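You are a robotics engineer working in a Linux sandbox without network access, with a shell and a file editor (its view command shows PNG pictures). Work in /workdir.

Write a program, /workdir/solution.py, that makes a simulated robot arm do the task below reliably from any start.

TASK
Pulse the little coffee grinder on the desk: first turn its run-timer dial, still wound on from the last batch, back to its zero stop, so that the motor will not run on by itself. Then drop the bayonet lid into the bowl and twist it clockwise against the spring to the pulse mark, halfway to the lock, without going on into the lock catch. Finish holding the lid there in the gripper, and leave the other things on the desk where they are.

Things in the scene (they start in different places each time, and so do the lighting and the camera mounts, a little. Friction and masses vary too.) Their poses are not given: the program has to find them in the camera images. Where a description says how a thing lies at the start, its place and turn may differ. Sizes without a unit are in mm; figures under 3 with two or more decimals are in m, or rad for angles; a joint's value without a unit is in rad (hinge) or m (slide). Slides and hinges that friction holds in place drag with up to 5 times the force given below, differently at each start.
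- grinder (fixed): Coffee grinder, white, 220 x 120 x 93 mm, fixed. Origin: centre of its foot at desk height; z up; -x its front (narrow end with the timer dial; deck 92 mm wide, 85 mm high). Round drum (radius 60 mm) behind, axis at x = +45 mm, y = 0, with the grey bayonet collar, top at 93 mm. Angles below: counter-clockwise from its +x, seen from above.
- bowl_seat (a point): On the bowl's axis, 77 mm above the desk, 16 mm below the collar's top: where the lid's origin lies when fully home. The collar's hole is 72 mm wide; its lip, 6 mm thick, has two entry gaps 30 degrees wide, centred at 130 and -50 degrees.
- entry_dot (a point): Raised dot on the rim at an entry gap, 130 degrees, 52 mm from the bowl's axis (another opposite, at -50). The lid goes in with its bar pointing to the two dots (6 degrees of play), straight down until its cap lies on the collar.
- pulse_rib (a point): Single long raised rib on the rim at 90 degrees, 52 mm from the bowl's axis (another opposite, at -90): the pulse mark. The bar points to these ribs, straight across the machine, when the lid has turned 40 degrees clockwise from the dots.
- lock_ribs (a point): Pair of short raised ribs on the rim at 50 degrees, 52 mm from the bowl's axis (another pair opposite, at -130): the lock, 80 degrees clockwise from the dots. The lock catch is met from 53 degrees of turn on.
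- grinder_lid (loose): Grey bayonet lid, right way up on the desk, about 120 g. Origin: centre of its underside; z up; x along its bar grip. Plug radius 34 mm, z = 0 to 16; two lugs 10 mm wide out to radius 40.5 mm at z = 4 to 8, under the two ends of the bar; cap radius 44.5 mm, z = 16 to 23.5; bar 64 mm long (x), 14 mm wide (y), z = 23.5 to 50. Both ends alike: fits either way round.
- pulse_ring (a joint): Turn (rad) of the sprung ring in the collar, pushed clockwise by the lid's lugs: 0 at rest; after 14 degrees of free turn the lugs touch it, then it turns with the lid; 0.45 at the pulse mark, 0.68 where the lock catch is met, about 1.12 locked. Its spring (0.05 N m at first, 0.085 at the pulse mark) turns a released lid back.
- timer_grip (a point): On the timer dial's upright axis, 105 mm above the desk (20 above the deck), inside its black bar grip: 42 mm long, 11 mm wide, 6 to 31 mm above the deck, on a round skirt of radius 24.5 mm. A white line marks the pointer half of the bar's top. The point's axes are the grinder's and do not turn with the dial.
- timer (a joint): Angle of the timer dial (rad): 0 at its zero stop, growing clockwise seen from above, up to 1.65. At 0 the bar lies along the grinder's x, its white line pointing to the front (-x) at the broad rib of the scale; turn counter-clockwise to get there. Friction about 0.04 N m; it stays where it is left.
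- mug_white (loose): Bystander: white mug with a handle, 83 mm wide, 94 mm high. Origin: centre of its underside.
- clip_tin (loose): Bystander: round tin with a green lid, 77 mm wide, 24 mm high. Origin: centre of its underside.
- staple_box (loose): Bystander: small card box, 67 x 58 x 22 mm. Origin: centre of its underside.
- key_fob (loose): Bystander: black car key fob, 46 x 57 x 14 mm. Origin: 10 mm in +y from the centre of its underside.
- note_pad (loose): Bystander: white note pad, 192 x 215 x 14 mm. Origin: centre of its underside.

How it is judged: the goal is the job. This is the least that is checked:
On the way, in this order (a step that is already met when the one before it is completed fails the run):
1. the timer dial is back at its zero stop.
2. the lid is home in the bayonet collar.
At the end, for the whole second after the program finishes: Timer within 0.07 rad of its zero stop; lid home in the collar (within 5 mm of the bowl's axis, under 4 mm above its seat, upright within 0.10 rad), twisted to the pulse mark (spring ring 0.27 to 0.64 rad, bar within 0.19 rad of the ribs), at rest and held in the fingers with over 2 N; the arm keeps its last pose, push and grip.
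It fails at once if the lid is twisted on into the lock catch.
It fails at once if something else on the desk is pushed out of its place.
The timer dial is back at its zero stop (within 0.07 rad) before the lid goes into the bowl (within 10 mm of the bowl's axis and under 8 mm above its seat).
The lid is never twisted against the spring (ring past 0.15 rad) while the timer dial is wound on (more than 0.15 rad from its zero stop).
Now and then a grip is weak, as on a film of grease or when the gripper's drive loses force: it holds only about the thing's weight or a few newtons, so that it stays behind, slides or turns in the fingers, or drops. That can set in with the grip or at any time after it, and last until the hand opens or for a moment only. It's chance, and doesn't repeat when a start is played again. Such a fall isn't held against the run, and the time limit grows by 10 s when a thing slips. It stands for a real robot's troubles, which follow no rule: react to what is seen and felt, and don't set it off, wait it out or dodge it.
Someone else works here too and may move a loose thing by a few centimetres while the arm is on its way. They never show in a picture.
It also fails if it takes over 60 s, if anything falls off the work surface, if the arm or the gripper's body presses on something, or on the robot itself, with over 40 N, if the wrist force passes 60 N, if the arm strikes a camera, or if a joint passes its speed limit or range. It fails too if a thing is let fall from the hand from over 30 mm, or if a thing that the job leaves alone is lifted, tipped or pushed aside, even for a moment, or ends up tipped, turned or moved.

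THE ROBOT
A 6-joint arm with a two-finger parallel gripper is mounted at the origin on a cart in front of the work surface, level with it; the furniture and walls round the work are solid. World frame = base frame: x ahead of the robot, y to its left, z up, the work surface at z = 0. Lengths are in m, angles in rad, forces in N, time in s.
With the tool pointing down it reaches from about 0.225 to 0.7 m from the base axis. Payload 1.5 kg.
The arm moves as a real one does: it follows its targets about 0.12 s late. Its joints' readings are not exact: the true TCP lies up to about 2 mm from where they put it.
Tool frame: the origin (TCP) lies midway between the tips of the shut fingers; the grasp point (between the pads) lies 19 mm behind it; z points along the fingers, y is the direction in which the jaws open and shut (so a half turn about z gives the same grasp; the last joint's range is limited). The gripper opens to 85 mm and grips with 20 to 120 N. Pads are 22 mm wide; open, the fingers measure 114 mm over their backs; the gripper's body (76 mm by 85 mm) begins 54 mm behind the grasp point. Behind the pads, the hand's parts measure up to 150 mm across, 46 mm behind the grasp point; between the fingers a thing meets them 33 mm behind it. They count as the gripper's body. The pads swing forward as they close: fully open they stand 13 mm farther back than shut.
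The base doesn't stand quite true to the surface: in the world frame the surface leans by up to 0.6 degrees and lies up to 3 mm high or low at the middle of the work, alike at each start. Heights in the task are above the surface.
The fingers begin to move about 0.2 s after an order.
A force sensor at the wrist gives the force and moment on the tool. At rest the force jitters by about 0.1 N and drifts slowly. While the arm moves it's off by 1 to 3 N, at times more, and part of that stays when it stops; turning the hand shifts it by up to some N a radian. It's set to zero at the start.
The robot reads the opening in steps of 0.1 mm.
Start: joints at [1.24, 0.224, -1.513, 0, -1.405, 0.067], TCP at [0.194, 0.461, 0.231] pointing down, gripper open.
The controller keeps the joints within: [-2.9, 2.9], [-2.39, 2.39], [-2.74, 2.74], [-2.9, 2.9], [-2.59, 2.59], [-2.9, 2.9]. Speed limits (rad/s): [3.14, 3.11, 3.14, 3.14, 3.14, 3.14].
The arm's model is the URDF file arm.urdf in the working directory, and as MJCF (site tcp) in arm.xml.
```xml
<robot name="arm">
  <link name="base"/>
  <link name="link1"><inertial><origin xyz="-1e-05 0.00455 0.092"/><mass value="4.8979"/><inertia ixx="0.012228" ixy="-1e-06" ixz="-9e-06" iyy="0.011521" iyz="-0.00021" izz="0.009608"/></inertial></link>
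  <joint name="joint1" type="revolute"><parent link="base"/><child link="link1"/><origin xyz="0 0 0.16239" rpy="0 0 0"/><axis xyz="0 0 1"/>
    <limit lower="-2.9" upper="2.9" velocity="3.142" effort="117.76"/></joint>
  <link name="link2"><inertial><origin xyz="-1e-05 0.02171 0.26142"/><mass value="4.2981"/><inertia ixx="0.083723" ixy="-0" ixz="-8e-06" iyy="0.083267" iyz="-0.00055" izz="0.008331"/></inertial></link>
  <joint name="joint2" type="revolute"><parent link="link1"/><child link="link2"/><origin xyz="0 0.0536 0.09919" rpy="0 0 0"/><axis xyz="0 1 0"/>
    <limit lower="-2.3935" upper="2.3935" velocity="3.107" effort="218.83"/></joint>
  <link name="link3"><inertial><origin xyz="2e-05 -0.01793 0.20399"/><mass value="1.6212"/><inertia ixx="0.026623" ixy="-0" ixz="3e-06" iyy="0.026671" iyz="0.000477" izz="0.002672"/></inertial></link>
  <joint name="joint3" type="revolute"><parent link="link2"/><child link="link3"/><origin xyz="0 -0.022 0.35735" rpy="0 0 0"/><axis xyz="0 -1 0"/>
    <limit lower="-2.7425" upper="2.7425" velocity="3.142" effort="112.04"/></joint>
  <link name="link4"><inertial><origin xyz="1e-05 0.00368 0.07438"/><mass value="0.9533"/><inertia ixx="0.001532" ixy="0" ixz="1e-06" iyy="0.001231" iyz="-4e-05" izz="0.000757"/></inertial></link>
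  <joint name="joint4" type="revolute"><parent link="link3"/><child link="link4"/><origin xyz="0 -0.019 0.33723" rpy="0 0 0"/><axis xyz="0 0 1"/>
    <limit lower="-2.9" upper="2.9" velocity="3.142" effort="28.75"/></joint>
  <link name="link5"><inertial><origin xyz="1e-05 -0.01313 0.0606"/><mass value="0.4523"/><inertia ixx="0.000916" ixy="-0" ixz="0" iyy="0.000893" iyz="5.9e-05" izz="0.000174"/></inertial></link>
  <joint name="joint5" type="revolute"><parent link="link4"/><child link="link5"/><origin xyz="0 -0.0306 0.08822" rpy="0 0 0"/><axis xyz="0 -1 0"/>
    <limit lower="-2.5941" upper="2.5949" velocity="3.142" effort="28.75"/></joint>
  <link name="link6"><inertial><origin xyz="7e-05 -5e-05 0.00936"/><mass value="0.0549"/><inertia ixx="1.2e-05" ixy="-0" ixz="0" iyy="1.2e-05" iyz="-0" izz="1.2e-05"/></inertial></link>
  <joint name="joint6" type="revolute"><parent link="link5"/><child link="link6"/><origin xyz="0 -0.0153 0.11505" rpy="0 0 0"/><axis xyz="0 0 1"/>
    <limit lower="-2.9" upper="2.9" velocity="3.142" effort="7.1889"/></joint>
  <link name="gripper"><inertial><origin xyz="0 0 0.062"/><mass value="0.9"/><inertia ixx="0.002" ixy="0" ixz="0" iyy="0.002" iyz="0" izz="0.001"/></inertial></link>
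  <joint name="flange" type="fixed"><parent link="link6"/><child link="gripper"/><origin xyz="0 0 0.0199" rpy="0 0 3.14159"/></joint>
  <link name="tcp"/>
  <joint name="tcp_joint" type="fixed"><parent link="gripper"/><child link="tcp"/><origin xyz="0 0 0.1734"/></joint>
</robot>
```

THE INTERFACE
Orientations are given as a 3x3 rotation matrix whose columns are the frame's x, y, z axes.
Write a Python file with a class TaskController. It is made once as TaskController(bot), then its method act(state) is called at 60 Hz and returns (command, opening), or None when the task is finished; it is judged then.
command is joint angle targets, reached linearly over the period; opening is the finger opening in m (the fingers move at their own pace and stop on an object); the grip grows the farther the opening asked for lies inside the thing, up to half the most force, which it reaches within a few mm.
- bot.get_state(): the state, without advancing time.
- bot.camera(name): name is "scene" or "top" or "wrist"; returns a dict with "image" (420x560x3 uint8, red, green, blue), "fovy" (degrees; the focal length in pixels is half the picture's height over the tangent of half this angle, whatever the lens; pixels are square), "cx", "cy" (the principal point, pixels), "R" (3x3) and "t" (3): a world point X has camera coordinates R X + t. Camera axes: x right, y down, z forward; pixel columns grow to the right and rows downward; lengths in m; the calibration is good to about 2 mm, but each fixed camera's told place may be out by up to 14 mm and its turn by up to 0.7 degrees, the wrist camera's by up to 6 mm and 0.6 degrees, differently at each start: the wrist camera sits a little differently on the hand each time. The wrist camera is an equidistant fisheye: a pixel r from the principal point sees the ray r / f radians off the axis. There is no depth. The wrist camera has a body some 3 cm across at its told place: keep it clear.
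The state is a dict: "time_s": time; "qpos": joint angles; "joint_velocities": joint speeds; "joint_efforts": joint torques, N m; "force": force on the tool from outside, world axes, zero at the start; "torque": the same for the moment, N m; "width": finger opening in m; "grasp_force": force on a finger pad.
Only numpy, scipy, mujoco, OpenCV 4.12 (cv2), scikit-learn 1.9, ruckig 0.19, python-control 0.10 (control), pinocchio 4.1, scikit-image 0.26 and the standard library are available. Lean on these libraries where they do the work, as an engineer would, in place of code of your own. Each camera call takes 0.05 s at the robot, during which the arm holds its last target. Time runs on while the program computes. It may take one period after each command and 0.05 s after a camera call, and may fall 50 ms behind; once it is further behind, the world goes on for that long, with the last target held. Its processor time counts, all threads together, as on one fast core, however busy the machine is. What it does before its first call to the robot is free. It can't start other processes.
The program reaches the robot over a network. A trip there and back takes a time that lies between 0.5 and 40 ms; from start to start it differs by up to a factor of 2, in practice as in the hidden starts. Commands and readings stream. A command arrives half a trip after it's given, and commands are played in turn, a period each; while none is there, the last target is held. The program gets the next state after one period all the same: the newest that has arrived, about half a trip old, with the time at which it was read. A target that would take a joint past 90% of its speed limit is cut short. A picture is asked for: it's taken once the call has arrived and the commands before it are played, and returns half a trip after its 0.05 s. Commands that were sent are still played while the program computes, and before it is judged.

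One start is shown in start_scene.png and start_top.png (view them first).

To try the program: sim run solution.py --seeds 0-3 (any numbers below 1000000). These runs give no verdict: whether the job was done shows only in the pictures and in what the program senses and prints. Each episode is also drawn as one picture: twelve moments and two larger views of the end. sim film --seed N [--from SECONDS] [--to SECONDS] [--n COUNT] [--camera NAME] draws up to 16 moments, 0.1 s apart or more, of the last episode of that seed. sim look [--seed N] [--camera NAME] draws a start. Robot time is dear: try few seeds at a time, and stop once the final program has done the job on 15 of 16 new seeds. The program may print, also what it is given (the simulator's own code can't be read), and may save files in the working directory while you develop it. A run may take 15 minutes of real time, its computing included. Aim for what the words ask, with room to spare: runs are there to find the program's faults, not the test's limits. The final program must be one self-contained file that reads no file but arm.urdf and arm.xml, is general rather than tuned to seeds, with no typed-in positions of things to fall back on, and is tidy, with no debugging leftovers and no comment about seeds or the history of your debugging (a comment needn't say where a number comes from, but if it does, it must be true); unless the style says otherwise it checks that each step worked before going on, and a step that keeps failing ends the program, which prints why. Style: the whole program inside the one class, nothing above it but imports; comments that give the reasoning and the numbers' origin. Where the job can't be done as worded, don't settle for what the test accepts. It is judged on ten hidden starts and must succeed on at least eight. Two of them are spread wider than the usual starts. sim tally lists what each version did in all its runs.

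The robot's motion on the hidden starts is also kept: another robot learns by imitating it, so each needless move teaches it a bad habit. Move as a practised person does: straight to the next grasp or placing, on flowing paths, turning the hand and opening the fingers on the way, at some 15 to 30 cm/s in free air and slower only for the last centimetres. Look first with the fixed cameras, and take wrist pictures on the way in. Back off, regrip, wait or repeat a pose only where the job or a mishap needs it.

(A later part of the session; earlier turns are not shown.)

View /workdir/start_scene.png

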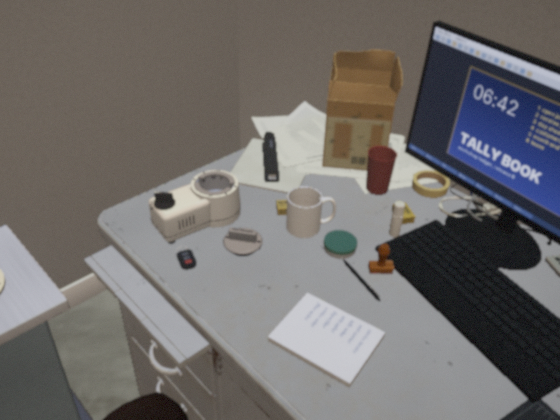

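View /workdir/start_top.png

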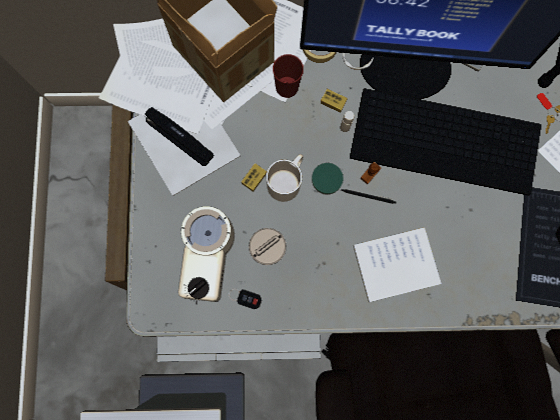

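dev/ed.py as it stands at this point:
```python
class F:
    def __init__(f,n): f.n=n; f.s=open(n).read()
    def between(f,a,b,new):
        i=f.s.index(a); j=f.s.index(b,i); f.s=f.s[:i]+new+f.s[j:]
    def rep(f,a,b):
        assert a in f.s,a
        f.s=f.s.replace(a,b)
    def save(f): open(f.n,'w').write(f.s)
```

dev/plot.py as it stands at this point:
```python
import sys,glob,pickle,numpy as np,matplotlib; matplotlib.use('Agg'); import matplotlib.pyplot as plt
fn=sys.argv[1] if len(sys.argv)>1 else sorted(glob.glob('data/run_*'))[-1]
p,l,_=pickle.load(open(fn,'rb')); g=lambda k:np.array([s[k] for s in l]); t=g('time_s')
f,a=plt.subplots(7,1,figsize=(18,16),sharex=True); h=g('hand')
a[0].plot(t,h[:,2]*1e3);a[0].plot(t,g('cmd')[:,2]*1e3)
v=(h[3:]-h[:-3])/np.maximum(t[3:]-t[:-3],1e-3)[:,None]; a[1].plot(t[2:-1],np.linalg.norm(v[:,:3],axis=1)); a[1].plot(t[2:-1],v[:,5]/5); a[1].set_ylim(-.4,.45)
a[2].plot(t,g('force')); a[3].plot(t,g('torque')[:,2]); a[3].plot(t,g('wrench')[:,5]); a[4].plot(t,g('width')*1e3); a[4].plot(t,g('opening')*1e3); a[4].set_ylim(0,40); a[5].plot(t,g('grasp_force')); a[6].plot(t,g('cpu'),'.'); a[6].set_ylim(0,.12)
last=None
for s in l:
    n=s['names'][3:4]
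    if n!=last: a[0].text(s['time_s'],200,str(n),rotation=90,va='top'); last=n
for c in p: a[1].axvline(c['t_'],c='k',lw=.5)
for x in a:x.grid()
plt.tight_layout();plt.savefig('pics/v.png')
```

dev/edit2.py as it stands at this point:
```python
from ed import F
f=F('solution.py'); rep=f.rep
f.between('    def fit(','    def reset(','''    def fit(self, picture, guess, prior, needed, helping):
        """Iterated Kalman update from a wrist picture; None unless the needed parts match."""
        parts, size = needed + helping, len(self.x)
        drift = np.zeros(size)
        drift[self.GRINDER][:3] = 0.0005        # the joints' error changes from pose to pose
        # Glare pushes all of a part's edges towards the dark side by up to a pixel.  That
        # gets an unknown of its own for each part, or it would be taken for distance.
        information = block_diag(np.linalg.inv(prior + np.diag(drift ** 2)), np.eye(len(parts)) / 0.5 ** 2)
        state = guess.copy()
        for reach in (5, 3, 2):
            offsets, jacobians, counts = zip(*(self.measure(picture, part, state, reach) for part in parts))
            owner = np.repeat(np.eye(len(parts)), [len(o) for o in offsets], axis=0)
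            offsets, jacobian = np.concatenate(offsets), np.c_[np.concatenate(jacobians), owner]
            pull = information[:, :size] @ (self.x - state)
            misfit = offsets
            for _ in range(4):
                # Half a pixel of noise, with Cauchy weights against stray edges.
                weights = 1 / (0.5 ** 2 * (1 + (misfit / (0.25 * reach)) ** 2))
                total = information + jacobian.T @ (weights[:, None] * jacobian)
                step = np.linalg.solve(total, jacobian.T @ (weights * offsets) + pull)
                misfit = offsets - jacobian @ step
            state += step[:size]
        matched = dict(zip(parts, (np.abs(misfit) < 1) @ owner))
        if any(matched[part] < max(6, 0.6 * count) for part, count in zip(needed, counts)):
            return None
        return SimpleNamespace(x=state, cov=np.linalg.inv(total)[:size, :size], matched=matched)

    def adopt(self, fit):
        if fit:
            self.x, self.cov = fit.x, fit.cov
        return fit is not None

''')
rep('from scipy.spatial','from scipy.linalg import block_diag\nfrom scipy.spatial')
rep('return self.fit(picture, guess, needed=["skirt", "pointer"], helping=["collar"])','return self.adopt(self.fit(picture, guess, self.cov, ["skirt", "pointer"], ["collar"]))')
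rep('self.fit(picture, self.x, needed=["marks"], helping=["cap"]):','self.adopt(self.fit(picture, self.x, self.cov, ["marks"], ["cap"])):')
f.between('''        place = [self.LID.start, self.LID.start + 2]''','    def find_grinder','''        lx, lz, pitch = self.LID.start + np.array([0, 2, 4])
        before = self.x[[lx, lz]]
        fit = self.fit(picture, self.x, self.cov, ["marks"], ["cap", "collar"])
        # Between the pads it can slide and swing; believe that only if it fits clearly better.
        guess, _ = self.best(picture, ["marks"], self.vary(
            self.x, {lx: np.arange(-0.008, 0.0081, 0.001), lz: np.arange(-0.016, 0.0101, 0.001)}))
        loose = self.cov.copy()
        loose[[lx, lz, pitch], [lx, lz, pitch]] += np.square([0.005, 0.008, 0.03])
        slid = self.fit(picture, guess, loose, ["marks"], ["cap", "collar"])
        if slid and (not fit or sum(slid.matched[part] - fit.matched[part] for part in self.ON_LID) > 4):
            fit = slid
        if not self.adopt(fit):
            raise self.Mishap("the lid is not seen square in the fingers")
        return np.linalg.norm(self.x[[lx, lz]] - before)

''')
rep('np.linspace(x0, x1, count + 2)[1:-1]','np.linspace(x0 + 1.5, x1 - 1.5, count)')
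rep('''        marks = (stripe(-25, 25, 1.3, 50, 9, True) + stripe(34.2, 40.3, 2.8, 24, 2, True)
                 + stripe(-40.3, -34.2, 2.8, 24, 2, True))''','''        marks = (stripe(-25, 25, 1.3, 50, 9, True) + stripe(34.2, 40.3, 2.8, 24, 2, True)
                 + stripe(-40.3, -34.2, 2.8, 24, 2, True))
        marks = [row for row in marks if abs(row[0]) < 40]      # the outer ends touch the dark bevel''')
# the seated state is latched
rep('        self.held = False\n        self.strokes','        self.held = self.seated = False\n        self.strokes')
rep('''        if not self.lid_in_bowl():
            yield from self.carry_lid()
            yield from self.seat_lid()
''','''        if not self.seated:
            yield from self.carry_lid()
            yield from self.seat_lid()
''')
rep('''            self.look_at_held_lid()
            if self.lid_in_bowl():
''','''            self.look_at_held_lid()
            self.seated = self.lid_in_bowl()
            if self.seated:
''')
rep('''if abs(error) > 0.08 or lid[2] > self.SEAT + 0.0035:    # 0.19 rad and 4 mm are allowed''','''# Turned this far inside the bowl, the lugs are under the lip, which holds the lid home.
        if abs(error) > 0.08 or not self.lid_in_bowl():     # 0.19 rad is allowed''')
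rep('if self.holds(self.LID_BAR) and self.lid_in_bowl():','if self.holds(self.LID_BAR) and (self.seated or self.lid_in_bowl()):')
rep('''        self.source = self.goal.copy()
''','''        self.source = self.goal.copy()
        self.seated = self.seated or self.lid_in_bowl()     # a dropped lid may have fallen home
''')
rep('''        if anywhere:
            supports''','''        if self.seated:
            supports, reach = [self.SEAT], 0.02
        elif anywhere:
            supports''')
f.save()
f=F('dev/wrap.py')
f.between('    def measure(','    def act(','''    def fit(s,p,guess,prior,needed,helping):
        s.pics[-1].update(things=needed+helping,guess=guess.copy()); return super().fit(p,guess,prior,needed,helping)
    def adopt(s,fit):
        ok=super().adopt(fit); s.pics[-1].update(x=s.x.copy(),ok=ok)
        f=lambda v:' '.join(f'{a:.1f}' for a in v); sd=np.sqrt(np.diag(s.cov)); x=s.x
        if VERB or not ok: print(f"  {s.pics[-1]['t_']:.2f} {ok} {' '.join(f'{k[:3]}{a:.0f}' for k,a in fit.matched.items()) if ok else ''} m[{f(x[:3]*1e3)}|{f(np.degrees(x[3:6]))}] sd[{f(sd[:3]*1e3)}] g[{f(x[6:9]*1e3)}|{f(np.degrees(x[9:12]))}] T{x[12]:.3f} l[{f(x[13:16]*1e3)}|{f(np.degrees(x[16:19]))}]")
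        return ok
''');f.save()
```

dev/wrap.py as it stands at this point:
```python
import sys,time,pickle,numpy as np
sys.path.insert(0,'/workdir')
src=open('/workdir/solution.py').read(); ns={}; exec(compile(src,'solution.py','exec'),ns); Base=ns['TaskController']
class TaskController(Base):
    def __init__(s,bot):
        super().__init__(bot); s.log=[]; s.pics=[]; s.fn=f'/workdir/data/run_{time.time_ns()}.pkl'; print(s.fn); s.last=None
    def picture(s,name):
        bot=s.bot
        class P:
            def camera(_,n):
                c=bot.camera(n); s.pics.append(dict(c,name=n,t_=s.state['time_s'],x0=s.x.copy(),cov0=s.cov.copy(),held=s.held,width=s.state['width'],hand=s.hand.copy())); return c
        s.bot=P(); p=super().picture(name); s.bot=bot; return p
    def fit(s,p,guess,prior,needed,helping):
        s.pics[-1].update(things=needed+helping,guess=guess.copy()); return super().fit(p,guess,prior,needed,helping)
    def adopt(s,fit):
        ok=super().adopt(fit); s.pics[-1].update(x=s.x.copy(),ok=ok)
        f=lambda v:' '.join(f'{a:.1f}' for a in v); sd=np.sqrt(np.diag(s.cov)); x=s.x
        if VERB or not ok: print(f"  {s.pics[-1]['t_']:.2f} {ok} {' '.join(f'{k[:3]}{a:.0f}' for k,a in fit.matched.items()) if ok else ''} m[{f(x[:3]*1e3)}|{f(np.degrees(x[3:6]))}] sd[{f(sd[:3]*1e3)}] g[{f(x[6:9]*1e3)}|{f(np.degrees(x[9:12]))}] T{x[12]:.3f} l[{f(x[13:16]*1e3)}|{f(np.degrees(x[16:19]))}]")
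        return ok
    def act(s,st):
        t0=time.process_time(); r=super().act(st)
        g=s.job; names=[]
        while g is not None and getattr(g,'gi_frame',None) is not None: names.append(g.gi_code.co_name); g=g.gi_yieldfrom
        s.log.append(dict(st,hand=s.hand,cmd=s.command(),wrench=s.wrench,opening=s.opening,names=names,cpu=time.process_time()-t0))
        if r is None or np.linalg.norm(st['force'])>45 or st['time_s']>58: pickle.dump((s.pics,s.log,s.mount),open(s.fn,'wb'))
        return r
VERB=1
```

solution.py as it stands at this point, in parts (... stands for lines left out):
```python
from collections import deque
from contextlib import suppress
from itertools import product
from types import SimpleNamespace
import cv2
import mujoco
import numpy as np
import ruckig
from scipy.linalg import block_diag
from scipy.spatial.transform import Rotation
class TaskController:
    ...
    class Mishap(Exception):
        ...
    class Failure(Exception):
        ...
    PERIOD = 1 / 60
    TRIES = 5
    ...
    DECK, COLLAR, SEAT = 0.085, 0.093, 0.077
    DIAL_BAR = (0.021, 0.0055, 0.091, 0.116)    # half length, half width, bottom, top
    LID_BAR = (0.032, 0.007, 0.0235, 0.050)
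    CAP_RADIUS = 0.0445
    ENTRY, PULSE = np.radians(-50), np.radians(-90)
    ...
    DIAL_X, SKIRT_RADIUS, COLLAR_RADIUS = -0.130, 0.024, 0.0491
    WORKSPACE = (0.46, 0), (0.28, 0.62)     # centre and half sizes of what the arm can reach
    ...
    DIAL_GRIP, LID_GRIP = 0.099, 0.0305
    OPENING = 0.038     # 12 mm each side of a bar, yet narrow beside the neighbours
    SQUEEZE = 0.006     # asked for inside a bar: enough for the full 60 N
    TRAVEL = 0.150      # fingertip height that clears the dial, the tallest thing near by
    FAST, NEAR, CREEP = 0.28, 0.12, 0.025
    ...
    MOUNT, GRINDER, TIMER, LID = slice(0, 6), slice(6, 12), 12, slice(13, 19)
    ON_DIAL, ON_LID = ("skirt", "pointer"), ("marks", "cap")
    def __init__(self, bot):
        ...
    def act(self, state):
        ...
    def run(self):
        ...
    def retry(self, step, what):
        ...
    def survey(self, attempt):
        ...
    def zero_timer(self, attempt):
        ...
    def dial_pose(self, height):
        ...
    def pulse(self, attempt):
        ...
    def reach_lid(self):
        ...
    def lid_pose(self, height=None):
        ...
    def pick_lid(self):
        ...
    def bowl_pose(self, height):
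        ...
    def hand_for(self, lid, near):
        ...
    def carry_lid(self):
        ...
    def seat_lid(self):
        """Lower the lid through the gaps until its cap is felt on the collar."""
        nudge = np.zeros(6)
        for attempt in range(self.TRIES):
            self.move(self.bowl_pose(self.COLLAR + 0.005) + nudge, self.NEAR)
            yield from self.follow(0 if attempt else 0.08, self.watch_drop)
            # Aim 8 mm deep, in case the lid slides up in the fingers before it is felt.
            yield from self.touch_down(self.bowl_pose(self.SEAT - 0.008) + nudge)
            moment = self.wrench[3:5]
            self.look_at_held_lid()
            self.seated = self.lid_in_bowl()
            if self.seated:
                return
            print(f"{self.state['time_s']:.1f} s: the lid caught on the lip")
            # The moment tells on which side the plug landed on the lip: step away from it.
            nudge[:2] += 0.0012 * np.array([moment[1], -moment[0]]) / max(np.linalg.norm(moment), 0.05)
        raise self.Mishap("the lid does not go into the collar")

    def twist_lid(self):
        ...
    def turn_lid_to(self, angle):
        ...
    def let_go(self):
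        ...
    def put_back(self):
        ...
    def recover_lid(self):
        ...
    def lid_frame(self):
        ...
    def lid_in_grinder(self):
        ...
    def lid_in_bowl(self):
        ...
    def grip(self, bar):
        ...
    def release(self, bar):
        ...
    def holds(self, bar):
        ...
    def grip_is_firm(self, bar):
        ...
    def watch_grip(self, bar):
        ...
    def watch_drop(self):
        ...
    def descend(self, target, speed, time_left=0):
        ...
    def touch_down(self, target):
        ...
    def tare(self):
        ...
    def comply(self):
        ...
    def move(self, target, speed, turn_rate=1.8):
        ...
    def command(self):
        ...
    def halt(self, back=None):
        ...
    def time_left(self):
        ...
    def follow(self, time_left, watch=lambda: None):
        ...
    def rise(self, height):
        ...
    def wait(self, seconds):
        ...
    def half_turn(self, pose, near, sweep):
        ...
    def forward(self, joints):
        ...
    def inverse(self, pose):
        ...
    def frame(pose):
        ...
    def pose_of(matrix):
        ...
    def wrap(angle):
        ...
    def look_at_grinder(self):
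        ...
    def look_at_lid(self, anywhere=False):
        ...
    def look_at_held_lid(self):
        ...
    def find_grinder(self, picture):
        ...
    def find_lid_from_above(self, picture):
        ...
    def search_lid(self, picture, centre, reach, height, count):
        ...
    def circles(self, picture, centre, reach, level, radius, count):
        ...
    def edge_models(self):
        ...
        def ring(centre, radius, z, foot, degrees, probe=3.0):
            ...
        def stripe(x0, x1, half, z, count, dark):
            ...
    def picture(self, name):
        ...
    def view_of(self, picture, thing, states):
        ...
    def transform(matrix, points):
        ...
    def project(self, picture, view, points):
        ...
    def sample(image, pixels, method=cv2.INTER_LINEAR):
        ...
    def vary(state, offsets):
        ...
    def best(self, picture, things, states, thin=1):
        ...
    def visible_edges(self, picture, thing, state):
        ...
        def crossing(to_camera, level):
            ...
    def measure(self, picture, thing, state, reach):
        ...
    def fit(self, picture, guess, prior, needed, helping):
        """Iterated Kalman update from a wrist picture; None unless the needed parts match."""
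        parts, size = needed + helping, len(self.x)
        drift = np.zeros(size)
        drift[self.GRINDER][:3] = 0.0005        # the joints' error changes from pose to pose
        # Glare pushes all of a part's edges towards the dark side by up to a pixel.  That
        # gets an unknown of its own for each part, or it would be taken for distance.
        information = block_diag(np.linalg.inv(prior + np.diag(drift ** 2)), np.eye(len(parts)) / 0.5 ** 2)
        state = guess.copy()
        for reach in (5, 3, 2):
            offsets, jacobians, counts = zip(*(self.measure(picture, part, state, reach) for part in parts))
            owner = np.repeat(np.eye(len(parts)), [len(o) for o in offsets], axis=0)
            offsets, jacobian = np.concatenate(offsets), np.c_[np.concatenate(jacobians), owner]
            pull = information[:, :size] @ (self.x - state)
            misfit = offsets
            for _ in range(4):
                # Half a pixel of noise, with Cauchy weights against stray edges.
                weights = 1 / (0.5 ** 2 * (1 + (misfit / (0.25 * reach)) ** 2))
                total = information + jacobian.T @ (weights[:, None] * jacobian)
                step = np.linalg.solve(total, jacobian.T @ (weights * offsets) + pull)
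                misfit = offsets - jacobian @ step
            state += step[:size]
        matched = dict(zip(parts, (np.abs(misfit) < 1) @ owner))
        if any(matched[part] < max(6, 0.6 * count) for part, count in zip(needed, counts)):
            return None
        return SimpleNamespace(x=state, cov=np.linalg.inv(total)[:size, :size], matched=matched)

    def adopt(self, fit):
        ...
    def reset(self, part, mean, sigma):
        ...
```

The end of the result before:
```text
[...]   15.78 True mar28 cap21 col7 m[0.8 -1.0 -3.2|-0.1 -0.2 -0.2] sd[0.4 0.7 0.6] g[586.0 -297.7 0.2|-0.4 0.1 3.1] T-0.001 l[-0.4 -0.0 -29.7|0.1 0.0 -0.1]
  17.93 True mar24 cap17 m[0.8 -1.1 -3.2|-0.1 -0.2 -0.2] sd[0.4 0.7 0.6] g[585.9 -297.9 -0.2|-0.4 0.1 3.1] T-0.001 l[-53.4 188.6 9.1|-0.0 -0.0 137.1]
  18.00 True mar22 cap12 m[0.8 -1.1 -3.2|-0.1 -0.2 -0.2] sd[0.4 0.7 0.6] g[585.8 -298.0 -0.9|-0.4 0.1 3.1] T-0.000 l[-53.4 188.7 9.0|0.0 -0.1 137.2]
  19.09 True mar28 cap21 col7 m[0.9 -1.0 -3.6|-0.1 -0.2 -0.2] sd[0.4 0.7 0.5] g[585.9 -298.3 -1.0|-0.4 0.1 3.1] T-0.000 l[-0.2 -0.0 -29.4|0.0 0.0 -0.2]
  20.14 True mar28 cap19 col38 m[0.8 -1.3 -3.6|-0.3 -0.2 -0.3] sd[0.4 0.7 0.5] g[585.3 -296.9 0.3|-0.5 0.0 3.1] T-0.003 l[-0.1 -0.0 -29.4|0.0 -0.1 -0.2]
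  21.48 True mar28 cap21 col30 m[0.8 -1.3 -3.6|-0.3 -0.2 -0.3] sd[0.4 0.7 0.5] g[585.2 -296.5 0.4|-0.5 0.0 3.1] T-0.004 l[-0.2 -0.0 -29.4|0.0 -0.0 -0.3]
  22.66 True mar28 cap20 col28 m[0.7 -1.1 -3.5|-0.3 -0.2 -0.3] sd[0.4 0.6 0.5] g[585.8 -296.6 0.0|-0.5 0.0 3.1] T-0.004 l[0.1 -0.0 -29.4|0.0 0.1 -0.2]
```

```bash
cd /workdir; cat > dev/edit3.py <<'E'
from ed import F
f=F('solution.py'); rep=f.rep
rep('''        drift = np.zeros(size)
        drift[self.GRINDER][:3] = 0.0005        # the joints' error changes from pose to pose
''','''        # The joints' error changes from pose to pose.  With the lid in hand, only where the
        # collar lies relative to it matters, so there the newest picture counts most.
        drift = np.zeros(size)
        drift[self.GRINDER][:3] = [0.0012, 0.0012, 0.0005] if self.held else 0.0005
''')
rep('''            self.move(self.bowl_pose(self.COLLAR + 0.005) + nudge, self.NEAR)
            yield from self.follow(0 if attempt else 0.08, self.watch_drop)
''','''            self.move(self.bowl_pose(self.COLLAR + 0.005) + nudge, self.NEAR)
            yield from self.follow(0 if attempt else 0.12, self.watch_drop)
            self.look_at_held_lid()     # from here the collar's near side shows round the cap
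            self.move(self.bowl_pose(self.COLLAR + 0.005) + nudge, self.NEAR)
''')
f.save()
f=F('dev/wrap.py')
f.rep('''        return ok
    def act''','''        if s.held and np.linalg.norm(s.lid_in_grinder()[:2])<.005 and s.lid_in_grinder()[2]<.095: print('  seat',f(s.lid_in_grinder()[:3]*1e3),f(np.degrees(s.lid_in_grinder()[3:])),'F',f(s.wrench[:3]))
        return ok
    def act''')
f.rep('VERB=1','VERB=0'); f.rep("r is None or","r is None or len(s.log)%120==0 and st['time_s']>17 or"); f.save()
E
PYTHONPATH=dev python dev/edit3.py; sim run dev/wrap.py --seeds 6-11 | grep -v drawn; python dev/plot.py
```

View /workdir/pics/v.png

```text
seed 6: ran (14.1 s, 0.05 s of it while the program computed)
  peaks (forces smoothed over 0.04 s; joint_speed as a share of its limit): {'wrist_N': 24.92, 'joint_speed': 0.43}
  printed:
    /workdir/data/run_1799219901032334246.pkl
      seat 0.1 -0.4 77.8 -0.0 -0.0 -50.0 F -1.8 1.2 7.8
      seat -0.3 -0.0 77.7 0.0 -0.0 -89.4 F 0.7 -0.5 16.5
    Done at 12.7 s: timer +0.004 rad, bar +0.010 rad from the ribs, lid +0.7 mm above its seat, twist 0.23 N m, grip 63 N
seed 7: ran (14.17 s, 0.06 s of it while the program computed)
  peaks (forces smoothed over 0.04 s; joint_speed as a share of its limit): {'wrist_N': 25.92, 'joint_speed': 0.68}
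  printed:
    /workdir/data/run_1799219901057479083.pkl
      seat -0.2 -0.2 77.8 -0.0 -0.0 -50.0 F -1.3 1.0 7.7
      seat -0.3 -0.7 78.0 0.1 -0.1 -89.5 F 2.1 0.6 16.2
    Done at 12.8 s: timer -0.001 rad, bar +0.009 rad from the ribs, lid +1.0 mm above its seat, twist 0.21 N m, grip 63 N
seed 8: ran (13.66 s, 0.05 s of it while the program computed)
  peaks (forces smoothed over 0.04 s; joint_speed as a share of its limit): {'wrist_N': 22.28, 'joint_speed': 0.44}; upsets: ['grinder_lid was moved 16 mm at 3.3 s']
  printed:
    /workdir/data/run_1799219901046700896.pkl
      seat 0.3 0.6 77.7 -0.0 0.0 -49.9 F -1.1 1.1 9.2
      seat -0.3 0.2 77.7 0.0 -0.0 -89.5 F 4.0 1.4 18.5
    Done at 12.3 s: timer -0.008 rad, bar +0.009 rad from the ribs, lid +0.7 mm above its seat, twist 0.28 N m, grip 63 N
seed 9: ran (14.88 s, 0.05 s of it while the program computed)
  peaks (forces smoothed over 0.04 s; joint_speed as a share of its limit): {'wrist_N': 24.39, 'joint_speed': 0.59}; upsets: ['grinder_lid was moved 22 mm at 7.4 s']
  printed:
    /workdir/data/run_1799219901023432359.pkl
      seat -0.1 0.1 77.5 -0.0 -0.0 -50.0 F -1.1 1.5 8.8
      seat -0.6 -0.5 77.8 0.1 -0.1 -89.4 F 1.2 2.6 15.5
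    Done at 13.5 s: timer -0.014 rad, bar +0.010 rad from the ribs, lid +0.8 mm above its seat, twist 0.24 N m, grip 62 N
seed 10: ran (15.18 s)
  peaks (forces smoothed over 0.04 s; joint_speed as a share of its limit): {'wrist_N': 28.11, 'joint_speed': 0.46}
  printed:
    /workdir/data/run_1799219915362160565.pkl
      seat 0.1 -0.4 77.4 -0.0 -0.1 -50.0 F -0.8 1.0 8.5
      seat 0.0 -0.7 77.6 0.0 -0.1 -89.4 F -0.6 0.2 17.6
    Done at 13.8 s: timer +0.007 rad, bar +0.011 rad from the ribs, lid +0.6 mm above its seat, twist 0.20 N m, grip 63 N
seed 11: ran (15.39 s, 0.06 s of it while the program computed)
  peaks (forces smoothed over 0.04 s; joint_speed as a share of its limit): {'wrist_N': 20.47, 'joint_speed': 0.69}
  printed:
    /workdir/data/run_1799219915665796442.pkl
      2.73 False  m[0.0 0.0 0.0|0.0 0.0 0.0] sd[3.0 3.0 3.0] g[495.5 -278.7 0.0|0.0 0.0 -11.2] T0.800 l[-21.2 211.1 0.0|0.0 0.0 98.0]
      3.09 False  m[0.0 0.0 0.0|0.0 0.0 0.0] sd[3.0 3.0 3.0] g[495.5 -278.7 0.0|0.0 0.0 -11.2] T0.800 l[-21.2 211.1 0.0|0.0 0.0 98.0]
    3.5 s, turning the timer to zero: the dial is not seen clearly
      7.59 False  m[1.6 2.2 1.4|-0.2 0.2 0.0] sd[1.1 1.2 1.9] g[510.4 -277.3 -0.3|-0.5 0.1 -11.7] T0.007 l[-23.1 212.7 0.0|0.0 0.0 99.0]
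      seat 0.2 -0.6 77.3 -0.0 -0.0 -50.0 F -1.6 1.3 5.5
      seat 0.0 -1.2 77.7 0.0 0.0 -89.5 F 1.6 0.7 17.7
    Done at 14.0 s: timer +0.002 rad, bar +0.010 rad from the ribs, lid +0.7 mm above its seat, twist 0.22 N m, grip 63 N
6 run
```

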